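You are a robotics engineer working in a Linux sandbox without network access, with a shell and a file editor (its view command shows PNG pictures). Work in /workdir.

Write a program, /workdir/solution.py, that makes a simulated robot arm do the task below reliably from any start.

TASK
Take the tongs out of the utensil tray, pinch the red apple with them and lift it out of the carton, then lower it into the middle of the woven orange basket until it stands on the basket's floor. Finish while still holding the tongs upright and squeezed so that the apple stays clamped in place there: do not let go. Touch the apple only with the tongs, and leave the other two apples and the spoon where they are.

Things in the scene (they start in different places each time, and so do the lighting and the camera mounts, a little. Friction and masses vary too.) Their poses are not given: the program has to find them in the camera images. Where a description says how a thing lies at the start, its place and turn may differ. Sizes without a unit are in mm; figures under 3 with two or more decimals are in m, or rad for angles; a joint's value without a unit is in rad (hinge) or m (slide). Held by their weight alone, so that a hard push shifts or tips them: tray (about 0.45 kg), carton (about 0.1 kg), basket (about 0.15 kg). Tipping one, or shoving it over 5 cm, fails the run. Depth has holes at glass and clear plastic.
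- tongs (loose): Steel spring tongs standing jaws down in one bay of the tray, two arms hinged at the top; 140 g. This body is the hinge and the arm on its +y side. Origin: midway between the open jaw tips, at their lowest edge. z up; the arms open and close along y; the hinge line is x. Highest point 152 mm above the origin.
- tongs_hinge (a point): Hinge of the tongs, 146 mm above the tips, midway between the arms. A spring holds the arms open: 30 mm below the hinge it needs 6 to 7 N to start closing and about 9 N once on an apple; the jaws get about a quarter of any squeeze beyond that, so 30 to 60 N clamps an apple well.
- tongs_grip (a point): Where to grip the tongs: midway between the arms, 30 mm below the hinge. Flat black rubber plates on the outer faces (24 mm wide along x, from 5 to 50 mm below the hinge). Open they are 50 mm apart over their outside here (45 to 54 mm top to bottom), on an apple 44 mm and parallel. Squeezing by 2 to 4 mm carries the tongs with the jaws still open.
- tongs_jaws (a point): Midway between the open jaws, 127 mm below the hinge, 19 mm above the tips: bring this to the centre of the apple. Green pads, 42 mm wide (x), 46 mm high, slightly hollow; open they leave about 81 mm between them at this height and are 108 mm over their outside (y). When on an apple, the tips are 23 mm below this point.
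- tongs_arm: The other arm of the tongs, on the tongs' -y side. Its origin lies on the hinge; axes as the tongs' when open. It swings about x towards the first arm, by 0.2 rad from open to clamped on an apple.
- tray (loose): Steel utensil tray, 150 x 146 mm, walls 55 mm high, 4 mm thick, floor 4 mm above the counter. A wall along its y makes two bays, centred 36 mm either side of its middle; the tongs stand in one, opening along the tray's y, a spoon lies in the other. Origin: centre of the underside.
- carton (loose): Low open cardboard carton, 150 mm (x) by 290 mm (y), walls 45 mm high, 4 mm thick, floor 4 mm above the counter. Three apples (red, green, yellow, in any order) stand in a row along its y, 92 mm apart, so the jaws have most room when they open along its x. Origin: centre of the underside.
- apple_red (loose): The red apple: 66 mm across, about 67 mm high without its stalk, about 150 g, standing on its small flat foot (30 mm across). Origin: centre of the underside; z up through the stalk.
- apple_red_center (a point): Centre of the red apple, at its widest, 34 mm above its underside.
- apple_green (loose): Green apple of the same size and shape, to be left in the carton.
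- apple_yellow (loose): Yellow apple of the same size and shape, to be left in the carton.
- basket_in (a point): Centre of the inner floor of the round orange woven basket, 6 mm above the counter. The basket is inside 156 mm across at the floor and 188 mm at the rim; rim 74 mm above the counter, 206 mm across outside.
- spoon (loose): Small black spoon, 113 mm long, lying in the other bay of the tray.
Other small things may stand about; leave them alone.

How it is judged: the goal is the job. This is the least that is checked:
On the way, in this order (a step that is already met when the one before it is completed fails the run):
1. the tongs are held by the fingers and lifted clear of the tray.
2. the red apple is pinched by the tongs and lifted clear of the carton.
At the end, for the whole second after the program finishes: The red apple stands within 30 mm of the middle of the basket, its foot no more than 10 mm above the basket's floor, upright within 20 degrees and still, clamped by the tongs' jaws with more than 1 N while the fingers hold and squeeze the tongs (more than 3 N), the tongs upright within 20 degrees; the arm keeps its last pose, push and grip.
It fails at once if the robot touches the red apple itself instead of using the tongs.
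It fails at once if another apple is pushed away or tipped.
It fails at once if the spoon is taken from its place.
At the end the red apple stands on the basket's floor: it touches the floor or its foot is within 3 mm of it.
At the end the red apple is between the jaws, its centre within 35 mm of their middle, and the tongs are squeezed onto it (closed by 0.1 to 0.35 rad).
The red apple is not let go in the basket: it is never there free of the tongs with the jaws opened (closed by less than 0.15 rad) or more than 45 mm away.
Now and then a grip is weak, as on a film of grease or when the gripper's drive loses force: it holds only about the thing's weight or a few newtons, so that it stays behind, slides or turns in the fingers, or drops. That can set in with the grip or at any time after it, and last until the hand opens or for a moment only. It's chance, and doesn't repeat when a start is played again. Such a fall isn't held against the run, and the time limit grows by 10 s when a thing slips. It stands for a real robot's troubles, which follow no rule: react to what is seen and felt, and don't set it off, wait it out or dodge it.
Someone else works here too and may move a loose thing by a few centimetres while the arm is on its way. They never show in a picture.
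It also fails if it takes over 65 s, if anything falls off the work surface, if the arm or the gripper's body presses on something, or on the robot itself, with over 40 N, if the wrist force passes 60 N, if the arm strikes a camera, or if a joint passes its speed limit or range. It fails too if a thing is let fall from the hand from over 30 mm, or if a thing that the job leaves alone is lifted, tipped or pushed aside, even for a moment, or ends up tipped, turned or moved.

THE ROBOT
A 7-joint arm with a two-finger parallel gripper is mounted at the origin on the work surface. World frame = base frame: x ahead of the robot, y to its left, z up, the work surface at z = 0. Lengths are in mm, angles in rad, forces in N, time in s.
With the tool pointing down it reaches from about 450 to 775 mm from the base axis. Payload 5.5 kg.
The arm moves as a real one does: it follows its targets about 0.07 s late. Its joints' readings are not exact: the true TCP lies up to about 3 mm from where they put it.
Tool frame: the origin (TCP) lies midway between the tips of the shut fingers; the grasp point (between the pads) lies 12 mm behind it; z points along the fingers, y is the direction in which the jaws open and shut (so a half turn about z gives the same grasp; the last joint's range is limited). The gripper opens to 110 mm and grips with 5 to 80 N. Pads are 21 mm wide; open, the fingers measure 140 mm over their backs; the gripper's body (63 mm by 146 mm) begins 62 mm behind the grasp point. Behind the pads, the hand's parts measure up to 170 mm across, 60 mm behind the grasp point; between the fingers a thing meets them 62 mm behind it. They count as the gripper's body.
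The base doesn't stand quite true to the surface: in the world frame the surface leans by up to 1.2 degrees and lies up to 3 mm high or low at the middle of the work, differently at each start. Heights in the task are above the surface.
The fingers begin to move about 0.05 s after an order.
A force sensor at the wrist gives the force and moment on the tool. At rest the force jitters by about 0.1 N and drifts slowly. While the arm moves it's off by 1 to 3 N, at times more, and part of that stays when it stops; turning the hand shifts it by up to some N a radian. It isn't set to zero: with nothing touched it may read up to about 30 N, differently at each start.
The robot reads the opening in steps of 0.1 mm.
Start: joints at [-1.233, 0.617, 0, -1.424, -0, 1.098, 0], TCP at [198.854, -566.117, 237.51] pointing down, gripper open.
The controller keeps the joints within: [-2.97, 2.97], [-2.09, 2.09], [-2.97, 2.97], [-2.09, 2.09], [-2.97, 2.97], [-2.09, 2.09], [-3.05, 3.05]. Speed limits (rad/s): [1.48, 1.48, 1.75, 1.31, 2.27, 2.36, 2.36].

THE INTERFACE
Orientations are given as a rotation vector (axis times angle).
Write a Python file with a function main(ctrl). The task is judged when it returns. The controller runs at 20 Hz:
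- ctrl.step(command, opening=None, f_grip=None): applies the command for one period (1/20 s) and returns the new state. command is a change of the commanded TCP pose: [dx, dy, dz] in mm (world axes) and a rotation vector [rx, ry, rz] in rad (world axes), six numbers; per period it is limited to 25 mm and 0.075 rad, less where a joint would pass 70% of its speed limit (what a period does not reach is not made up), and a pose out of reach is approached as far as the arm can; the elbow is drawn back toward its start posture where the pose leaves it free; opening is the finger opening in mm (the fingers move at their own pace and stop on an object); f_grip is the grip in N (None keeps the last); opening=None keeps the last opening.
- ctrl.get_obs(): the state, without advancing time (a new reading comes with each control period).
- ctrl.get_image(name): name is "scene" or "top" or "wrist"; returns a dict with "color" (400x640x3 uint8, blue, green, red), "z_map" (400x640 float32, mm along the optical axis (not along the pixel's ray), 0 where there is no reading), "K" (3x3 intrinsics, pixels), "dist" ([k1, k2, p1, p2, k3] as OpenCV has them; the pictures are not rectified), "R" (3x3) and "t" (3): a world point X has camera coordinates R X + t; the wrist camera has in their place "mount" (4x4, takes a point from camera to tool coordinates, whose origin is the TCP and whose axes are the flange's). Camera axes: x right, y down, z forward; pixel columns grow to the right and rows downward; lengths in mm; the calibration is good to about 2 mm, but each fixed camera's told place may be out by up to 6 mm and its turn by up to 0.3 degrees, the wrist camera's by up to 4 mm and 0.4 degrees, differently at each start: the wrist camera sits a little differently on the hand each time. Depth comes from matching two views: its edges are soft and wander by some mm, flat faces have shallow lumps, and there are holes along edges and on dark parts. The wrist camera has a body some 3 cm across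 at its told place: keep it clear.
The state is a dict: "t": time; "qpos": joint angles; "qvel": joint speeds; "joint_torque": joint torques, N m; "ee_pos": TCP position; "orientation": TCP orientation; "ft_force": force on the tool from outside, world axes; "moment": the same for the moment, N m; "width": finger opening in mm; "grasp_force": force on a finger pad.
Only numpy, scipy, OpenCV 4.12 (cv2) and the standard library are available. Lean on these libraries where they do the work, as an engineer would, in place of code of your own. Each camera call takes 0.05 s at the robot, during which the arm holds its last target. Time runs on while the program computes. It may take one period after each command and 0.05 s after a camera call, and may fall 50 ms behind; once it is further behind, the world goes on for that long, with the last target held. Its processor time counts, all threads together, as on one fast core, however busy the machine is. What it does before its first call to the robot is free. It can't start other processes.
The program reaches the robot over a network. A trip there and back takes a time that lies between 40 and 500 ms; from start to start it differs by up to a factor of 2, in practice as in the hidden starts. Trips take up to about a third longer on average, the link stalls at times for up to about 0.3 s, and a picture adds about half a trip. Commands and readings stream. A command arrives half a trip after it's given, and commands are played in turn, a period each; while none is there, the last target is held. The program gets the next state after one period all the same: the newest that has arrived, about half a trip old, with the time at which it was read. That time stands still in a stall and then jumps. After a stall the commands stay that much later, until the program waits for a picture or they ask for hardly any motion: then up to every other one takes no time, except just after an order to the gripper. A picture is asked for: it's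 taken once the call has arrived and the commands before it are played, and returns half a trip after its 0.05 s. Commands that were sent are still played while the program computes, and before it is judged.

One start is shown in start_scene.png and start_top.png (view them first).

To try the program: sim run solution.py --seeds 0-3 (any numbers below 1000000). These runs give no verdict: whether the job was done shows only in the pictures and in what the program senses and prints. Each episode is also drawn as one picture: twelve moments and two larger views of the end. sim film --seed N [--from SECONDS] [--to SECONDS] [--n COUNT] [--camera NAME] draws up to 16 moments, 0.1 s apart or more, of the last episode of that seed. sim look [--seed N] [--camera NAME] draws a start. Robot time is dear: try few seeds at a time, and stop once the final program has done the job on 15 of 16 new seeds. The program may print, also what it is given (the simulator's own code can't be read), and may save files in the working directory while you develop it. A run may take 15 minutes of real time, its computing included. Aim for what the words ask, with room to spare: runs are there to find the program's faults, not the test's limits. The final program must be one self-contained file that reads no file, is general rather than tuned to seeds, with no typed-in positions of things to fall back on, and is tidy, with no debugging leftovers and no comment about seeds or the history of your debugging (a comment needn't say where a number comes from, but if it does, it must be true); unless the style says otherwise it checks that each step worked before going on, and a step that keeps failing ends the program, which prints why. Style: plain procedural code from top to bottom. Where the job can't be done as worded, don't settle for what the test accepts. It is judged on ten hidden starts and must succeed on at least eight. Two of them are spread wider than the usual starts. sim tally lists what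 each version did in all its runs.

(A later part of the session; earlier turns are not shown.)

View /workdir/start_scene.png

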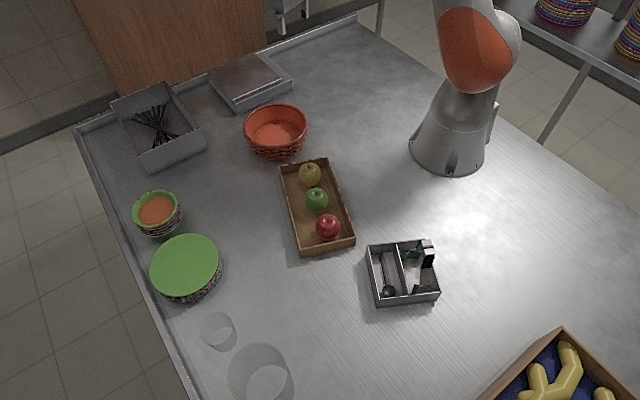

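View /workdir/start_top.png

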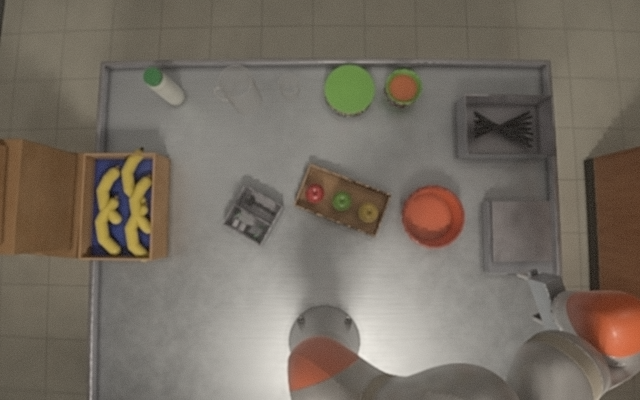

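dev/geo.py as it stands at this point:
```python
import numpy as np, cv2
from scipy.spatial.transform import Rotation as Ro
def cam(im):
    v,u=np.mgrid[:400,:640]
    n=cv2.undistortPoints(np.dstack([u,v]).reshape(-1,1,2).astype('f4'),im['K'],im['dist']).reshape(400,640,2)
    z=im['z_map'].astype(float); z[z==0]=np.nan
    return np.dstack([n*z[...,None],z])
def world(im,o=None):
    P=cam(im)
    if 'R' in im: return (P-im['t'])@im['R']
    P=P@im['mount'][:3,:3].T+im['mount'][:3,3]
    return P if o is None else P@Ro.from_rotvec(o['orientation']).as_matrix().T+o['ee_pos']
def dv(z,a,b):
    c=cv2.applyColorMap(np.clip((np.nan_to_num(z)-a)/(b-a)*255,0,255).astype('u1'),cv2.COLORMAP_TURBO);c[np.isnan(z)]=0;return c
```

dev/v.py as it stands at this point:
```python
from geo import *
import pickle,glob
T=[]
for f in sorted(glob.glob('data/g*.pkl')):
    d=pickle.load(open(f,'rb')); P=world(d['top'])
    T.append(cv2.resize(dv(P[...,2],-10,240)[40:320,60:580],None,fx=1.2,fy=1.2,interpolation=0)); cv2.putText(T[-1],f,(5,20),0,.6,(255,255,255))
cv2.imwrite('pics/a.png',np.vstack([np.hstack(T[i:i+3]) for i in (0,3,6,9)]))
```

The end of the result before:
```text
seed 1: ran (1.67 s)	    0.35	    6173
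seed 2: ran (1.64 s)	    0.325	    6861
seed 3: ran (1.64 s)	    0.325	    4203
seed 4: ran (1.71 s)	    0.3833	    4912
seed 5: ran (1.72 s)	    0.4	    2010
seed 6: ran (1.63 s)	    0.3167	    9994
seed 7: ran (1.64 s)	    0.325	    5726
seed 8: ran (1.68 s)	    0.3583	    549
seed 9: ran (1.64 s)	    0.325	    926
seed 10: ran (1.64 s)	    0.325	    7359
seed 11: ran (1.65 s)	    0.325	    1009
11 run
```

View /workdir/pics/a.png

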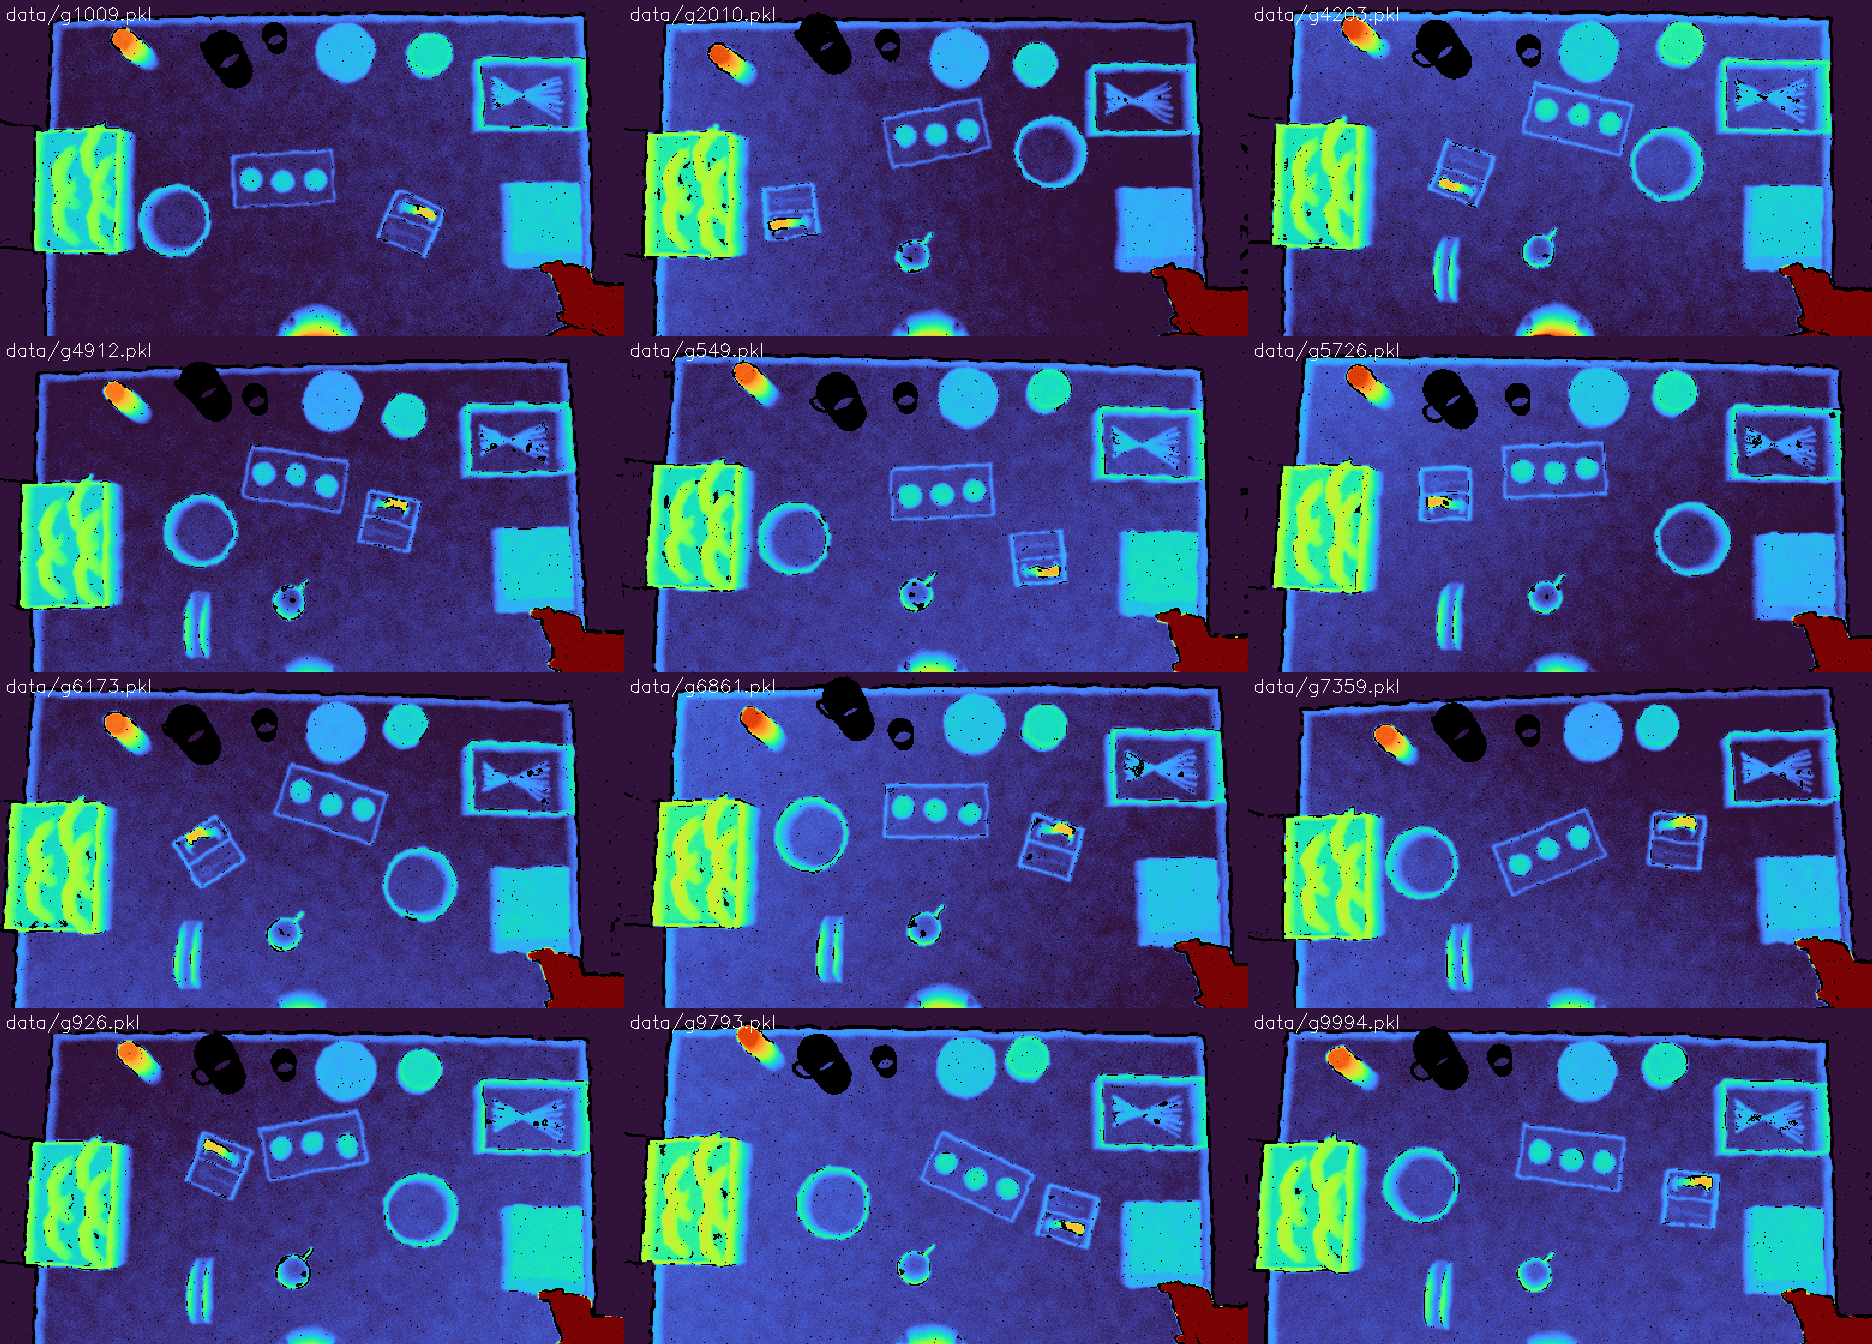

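```bash
cd /workdir; cat > dev/probe.py <<'E'
import numpy as np, cv2, pickle
from scipy.spatial.transform import Rotation as Ro
from scipy import ndimage
def cloud(im,o=None):
    v,u=np.mgrid[:400,:640]
    n=cv2.undistortPoints(np.dstack([u,v]).reshape(-1,1,2).astype('f4'),im['K'],im['dist']).reshape(400,640,2)
    z=im['z_map'].astype(float); z[z==0]=np.nan
    P=np.dstack([n*z[...,None],z])
    if 'R' in im: return (P-im['t'])@im['R']
    P=P@im['mount'][:3,:3].T+im['mount'][:3,3]
    return P if o is None else P@Ro.from_rotvec(o['orientation']).as_matrix().T+o['ee_pos']
def survey(im):
    P=cloud(im); r=np.hypot(P[...,0],P[...,1])
    zone=(r>380)&(r<850)&(P[...,0]>150)&(abs(P[...,1])<560)
    Q=P[zone&(abs(P[...,2])<30)][::7]; A=np.c_[Q[:,:2],np.ones(len(Q))]; c=np.array([0,0,np.median(Q[:,2])])
    for tol in (15,8,4,4):
        k=abs(A@c-Q[:,2])<tol; c=np.linalg.lstsq(A[k],Q[k,2],rcond=None)[0]
    h=P[...,2]-P[...,:2]@c[:2]-c[2]
    lab,n=ndimage.label(zone&(h>135)&(h<175),np.ones((3,3)))
    out=[]
    for i in range(1,n+1):
        q=P[lab==i]
        if len(q)<15 or np.ptp(q[:,:2],axis=0).max()>80: continue
        ctr=np.median(q,0); d=np.linalg.norm(P[...,:2]-ctr[:2],axis=2)
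        if ((d>60)&(d<100)&(h>100)).sum()>30: continue
        w=P[(d<140)&(h>25)&(h<70)][:,:2]
        a=np.linalg.svd(P[(d<60)&(h>90)][:,:2]-ctr[:2],full_matrices=False)[2][0]
        out.append((ctr,np.arctan2(a[1],a[0]),len(q)))
    hsv=cv2.cvtColor(im['color'],cv2.COLOR_BGR2HSV)
    red=zone&((hsv[...,0]<4)|(hsv[...,0]>168))&(hsv[...,1]>110)&(h>50)
    return c,out
def main(ctrl):
    L=[]
    o=ctrl.get_obs(); S={'p':o['ee_pos'].copy(),'R':Ro.from_rotvec(o['orientation'])}
    def down(a): return Ro.from_matrix([[-np.sin(a),np.cos(a),0],[np.cos(a),np.sin(a),0],[0,0,-1]])
    def go(p,R,T,**k):
        n=int(T*20); d=p-S['p']; w=(R*S['R'].inv()).as_rotvec(); u=np.diff((1-np.cos(np.linspace(0,np.pi,n+1)))/2)
        for s in u: o=ctrl.step([*(d*s),*(w*s)],**k)
        for i in range(5): o=ctrl.step([0]*6)
        S['p']=p.copy();S['R']=R; print('go',np.round(o['ee_pos']-p,2),o['t'],np.round(o['ft_force'],1))
    def pic(n):
        im=ctrl.get_image('wrist'); o=ctrl.get_obs(); L.append((n,im,o)); return im,o
    c,out=survey(ctrl.get_image('top')); print(c,out)
    t,a=out[0][:2]
    if np.sin(a)<0: a-=np.pi
    R=down(a); X=R.apply([1,0,0])
    go(np.array([*S['p'][:2],300]),S['R'],.5)
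    go(np.array([*t[:2],260]),R,2.5); pic('a')
    go(np.array([*t[:2],200]),R,.6); im,o=pic('b')
    P=cloud(im,o); k=(np.linalg.norm(P[...,:2]-t[:2],axis=2)<40)&(P[...,2]>t[2]-15)&(P[...,2]<t[2]+15)
    q=R.inv().apply(P[k]); m=(np.percentile(q,2,0)+np.percentile(q,98,0))/2; print(np.percentile(q,[2,50,98],0)); m=R.apply(m); top=np.percentile(P[k][:,2],80); print(m,top)
    go(np.array([*m[:2],165]),R,.6); pic('c')
    go(np.array([*m[:2],top-48]),R,1); pic('d')
    for i in range(15): ctrl.step([0]*6,opening=60,f_grip=30)
    for w in np.arange(57,47,-1.):
        for i in range(6): o=ctrl.step([0]*6,opening=w)
        print(w,o['width'],round(o['grasp_force'],1),np.round(o['ft_force'],1))
    pic('e')
    go(np.array([*m[:2],top+40]),R,1); pic('f')
    go(np.array([*m[:2],top-48]),R,1.4); pic('g')
    pickle.dump(L,open('data/probe.pkl','wb'))
E
cd dev; python3 - <<'E'
import probe,pickle,glob
for f in sorted(glob.glob('../data/g*.pkl')):
    print(f,probe.survey(pickle.load(open(f,'rb'))['top']))
E
cd ..; sim run dev/probe.py --seeds 0-0
cat > dev/v.py <<'E'
from geo import *
import pickle,glob
L=pickle.load(open('data/probe.pkl','rb'))
T=[np.vstack([im['color'],dv(cam(im)[...,2],80,380)]) for n,im,o in L if n!='g']
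cv2.imwrite('pics/a.png',np.vstack([np.hstack(T[i:i+3]) for i in (0,3)]))
E
python3 dev/v.py
```

View /workdir/pics/a.png

```text
../data/g1009.pkl (array([ 2.93684363e-03, -6.00217547e-03, -5.92562300e+00]), [(array([ 379.26974773, -283.28429488,  147.22064755]), np.float64(1.2173816406468774), 78)])
../data/g2010.pkl (array([ 4.44574087e-04,  1.68824351e-02, -4.45809289e+00]), [(array([372.42179749, 390.20086917, 154.10010444]), np.float64(1.7193102753243288), 94)])
../data/g4203.pkl (array([ 1.76151490e-02,  1.15370505e-03, -6.54078608e+00]), [(array([453.70461223, 276.71778903, 152.07664473]), np.float64(-1.8483276629888987), 80)])
../data/g4912.pkl (array([-0.01333271, -0.00208173,  2.05979413]), [(array([ 534.19867943, -238.81748207,  145.7898861 ]), np.float64(1.3539636938513813), 74)])
../data/g549.pkl (array([-8.10508163e-03, -3.15333464e-03,  6.91398230e+00]), [(array([ 352.37649877, -303.74042829,  157.532374  ]), np.float64(1.6713986813676374), 81)])
../data/g5726.pkl (array([ 0.01311436,  0.01540044, -7.46044723]), [(array([519.2561832 , 332.30344164, 155.37506015]), np.float64(-1.4728793721916864), 71)])
../data/g6173.pkl (array([-1.67046722e-02,  3.36584992e-03,  6.79834933e+00]), [(array([533.19884649, 282.73731485, 150.16470441]), np.float64(-1.1076399429155968), 77)])
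../data/g6861.pkl (array([0.00370271, 0.01509297, 1.09149555]), [(array([ 539.11202576, -306.01354858,  148.87418111]), np.float64(1.2006982705672826), 86)])
../data/g7359.pkl (array([-0.0181409 ,  0.01262213,  6.39195649]), [(array([ 561.34773204, -310.41313578,  143.09516566]), np.float64(-1.7372675318061912), 100)])
../data/g926.pkl (array([-0.01363063, -0.00830084,  7.43412915]), [(array([611.75096468, 267.93972083, 147.99173915]), np.float64(-1.9686960356765775), 82)])
../data/g9793.pkl (array([-3.89199207e-03,  1.00337553e-02,  7.58957958e+00]), [(array([ 394.34089708, -364.4073563 ,  152.50371   ]), np.float64(1.276197538899926), 81)])
../data/g9994.pkl (array([-1.25085757e-02,  6.81859670e-04,  8.67372859e+00]), [(array([ 531.37031431, -380.64762271,  153.64618784]), np.float64(1.4620969862421713), 84)])
seed 0: ran (15.37 s)
  peaks (forces smoothed over 0.04 s; joint_speed as a share of its limit): {'wrist_N': 13.67, 'joint_speed': 0.17}
  printed:
    [-3.62675524e-03  1.03849030e-02  7.50238574e+00] [(array([ 394.24438715, -364.00508338,  151.77620114]), np.float64(-1.7979806180911717), 80)]
    go [-0.   -0.02  0.05] 0.85 [  6.2  12.3 -20.6]
    go [-0.01  0.02 -0.01] 3.5917 [  4.5  11.9 -20.5]
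    go [-0.02  0.02 -0.03] 4.5833 [  4.8  11.8 -20.4]
    [[-476.37493723 -289.1393959  -155.8420559 ]
     [-466.39013514 -267.52346825 -153.82246318]
     [-451.92830264 -247.03065996 -139.59150001]]
    [ 391.84284203 -365.73965555  147.71677796] 154.74843329572977
    go [-0.02  0.02 -0.02] 5.5417 [  4.8  11.7 -20.5]
    go [-0.02  0.02 -0.02] 6.9083 [  4.6  12.  -20.5]
    57.0 56.985 0.0 [  4.8  11.9 -20.5]
    56.0 55.97 0.1 [  4.7  12.3 -20.4]
    55.0 54.955 0.1 [  4.7  12.2 -20.5]
    54.0 54.085 0.1 [  4.7  12.1 -20.4]
    53.0 53.07 0.1 [  4.8  12.1 -20.5]
    52.0 52.2 5.4 [  4.7  11.8 -20.6]
    51.0 51.185 6.8 [  4.7  11.7 -18.2]
    50.0 50.17 8.5 [  4.6  11.7 -15.1]
    49.0 49.300000000000004 10.2 [  4.6  11.7 -11.8]
    48.0 48.285000000000004 11.7 [ 4.5 11.5 -8.4]
    go [-0.03  0.03 -0.04] 12.175 [  4.8  11.7 -22. ]
    go [ 0.17 -0.1   0.33] 13.9417 [ 3.7 13.6 -7.3]
seed 0 drawn, picture: /workdir/pics/film_13_0.png
1 run
```

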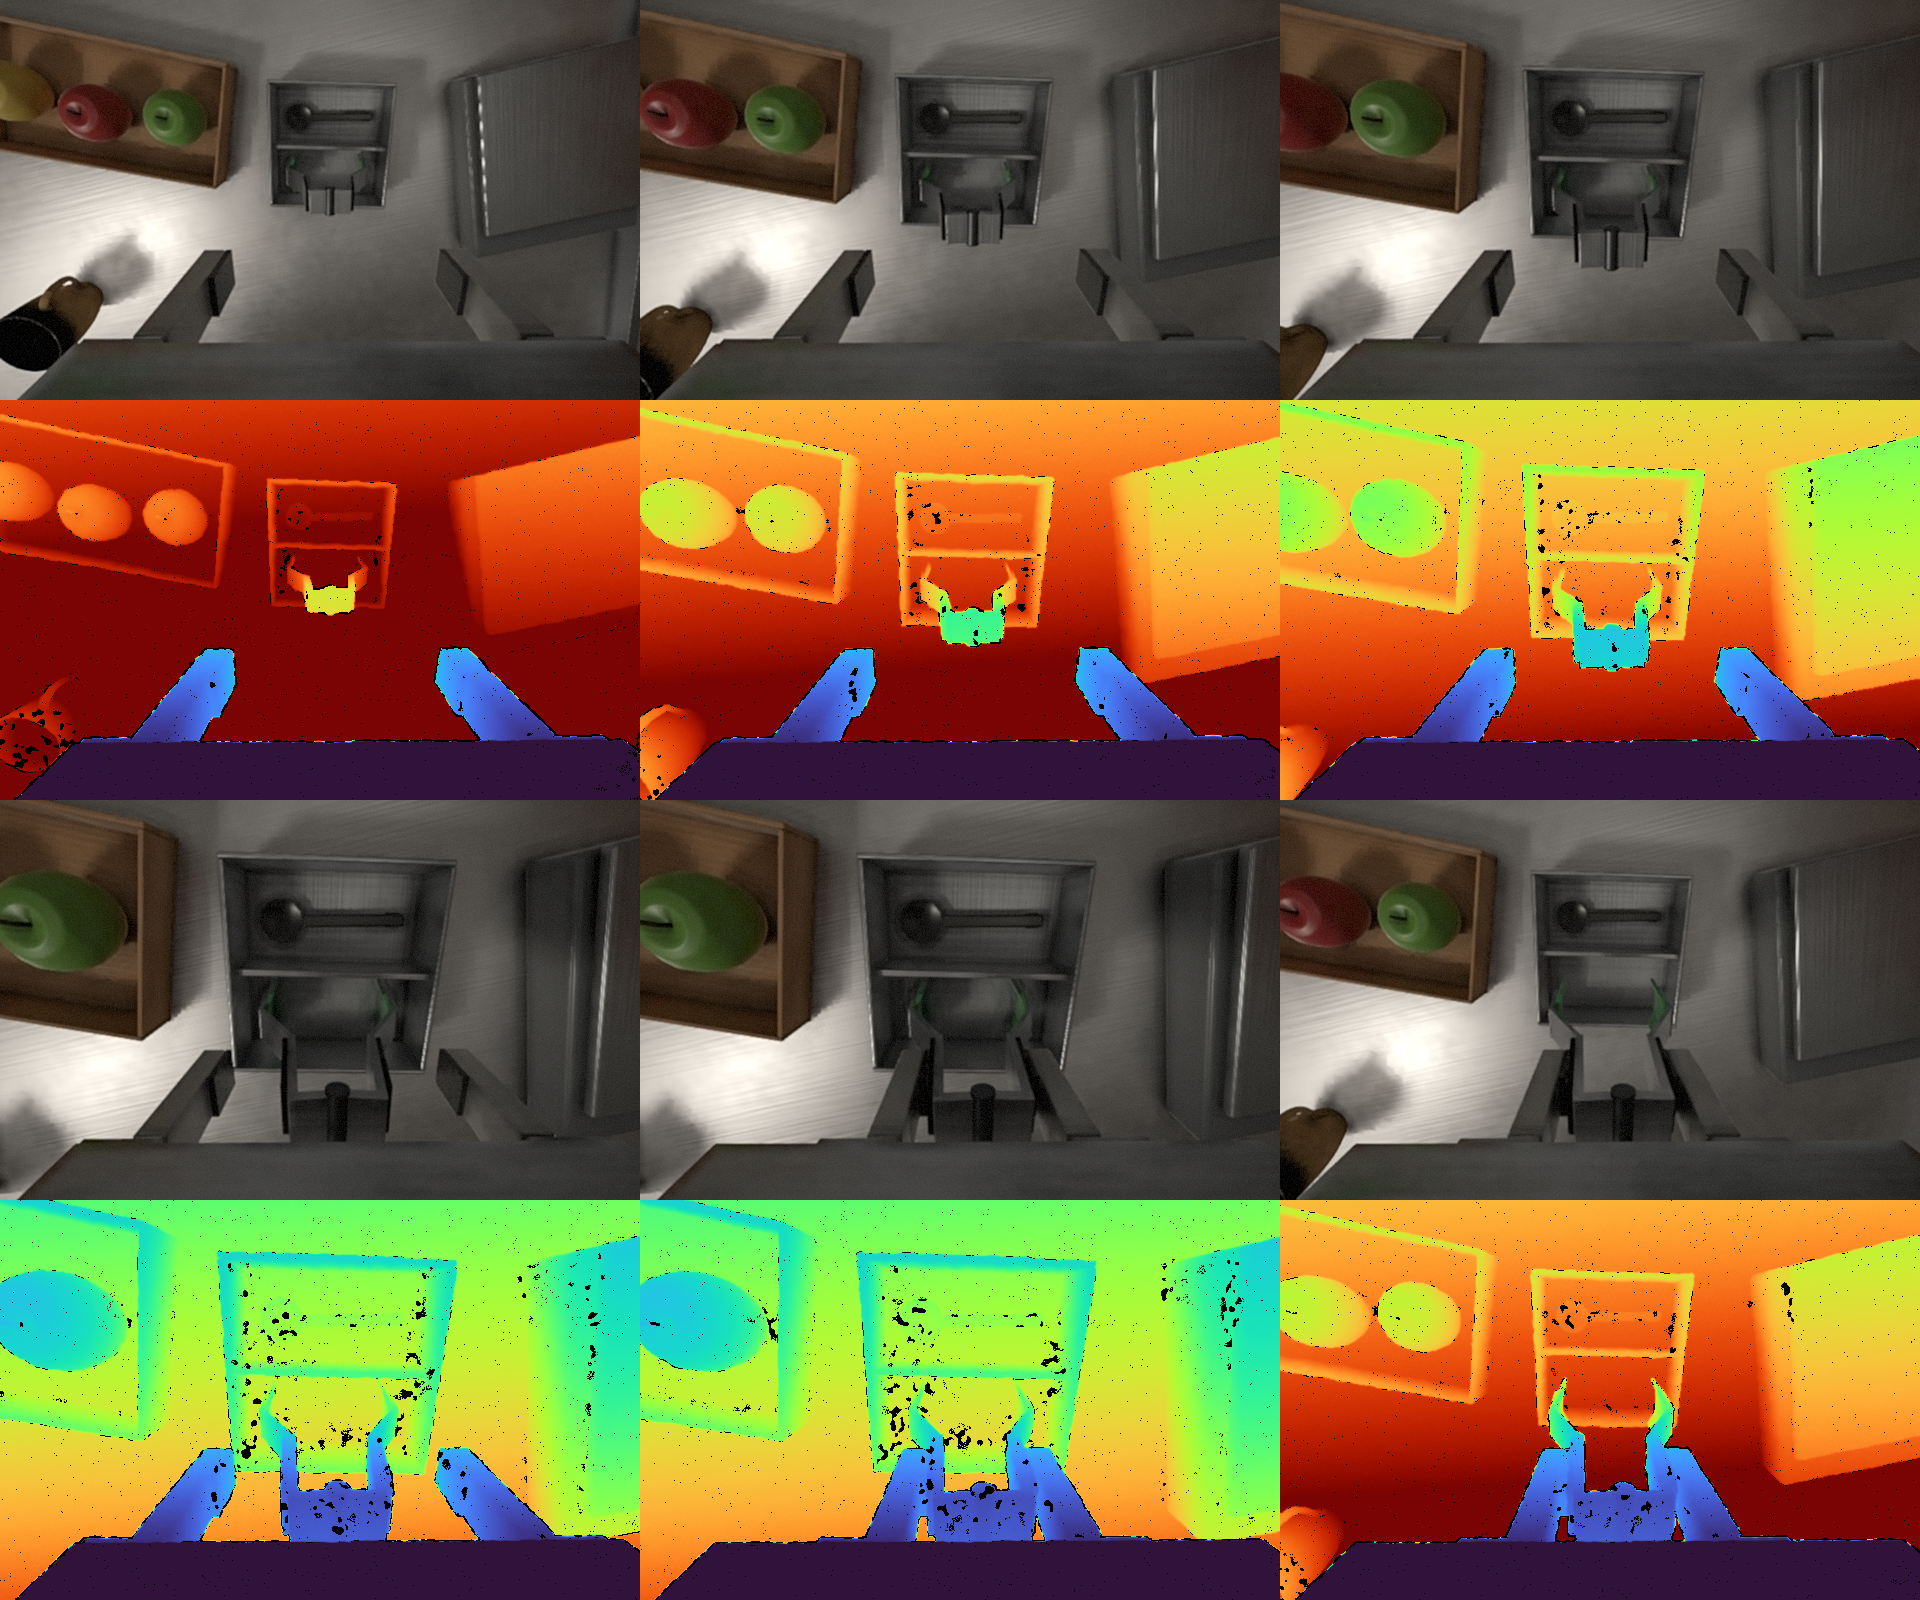

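```bash
cd /workdir; cat >> dev/geo.py <<'E'
def plot(Q,C,ax,lim,s=5):
    (a0,a1),(b0,b1)=lim
    I=np.full(((b1-b0)*s,(a1-a0)*s,3),255,'u1')
    for a in range(a0,a1,10): cv2.line(I,((a-a0)*s,0),((a-a0)*s,9999),(0,0,0) if a==0 else (220,220,220)); cv2.putText(I,str(a),((a-a0)*s,10),0,.35,(0,0,0))
    for b in range(b0,b1,10): cv2.line(I,(0,(b-b0)*s),(9999,(b-b0)*s),(0,0,0) if b==0 else (220,220,220)); cv2.putText(I,str(b),(0,(b-b0)*s),0,.35,(0,0,0))
    for q,c in zip(Q,C): cv2.circle(I,(int((q[ax[0]]-a0)*s),int((q[ax[1]]-b0)*s)),1,tuple(int(x) for x in c),-1)
    return I
E
cat > dev/v.py <<'E'
from geo import *
import pickle,glob
L={n:(im,o) for n,im,o in pickle.load(open('data/probe.pkl','rb'))}
rows=[]
for n in 'df':
    im,o=L[n]; P=world(im); k=(abs(P[...,0])<30)&(abs(P[...,1])<80)&(P[...,2]<(102 if n=='d' else 120))&(P[...,2]>-60)
    Q=P[k]; C=dv(Q[:,:1],-30,30)[:,0]; C2=dv(Q[:,1:2],-60,60)[:,0]
    rows.append(np.hstack([plot(Q,C,(1,2),((-80,80),(-60,120))),plot(Q,C2,(0,2),((-40,40),(-60,120))),plot(Q,dv(Q[:,2:],-60,120)[:,0],(0,1),((-40,40),(-90,90)))]))
cv2.imwrite('pics/a.png',np.vstack(rows))
g=lambda n:cv2.resize((255*(L[n][0]['color'][130:350,200:470]/255.)**.55).astype('u1'),None,fx=3,fy=3)
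cv2.imwrite('pics/b.png',np.hstack([g('c'),g('f')]))
E
python3 dev/v.py
```

View /workdir/pics/a.png

View /workdir/pics/b.png

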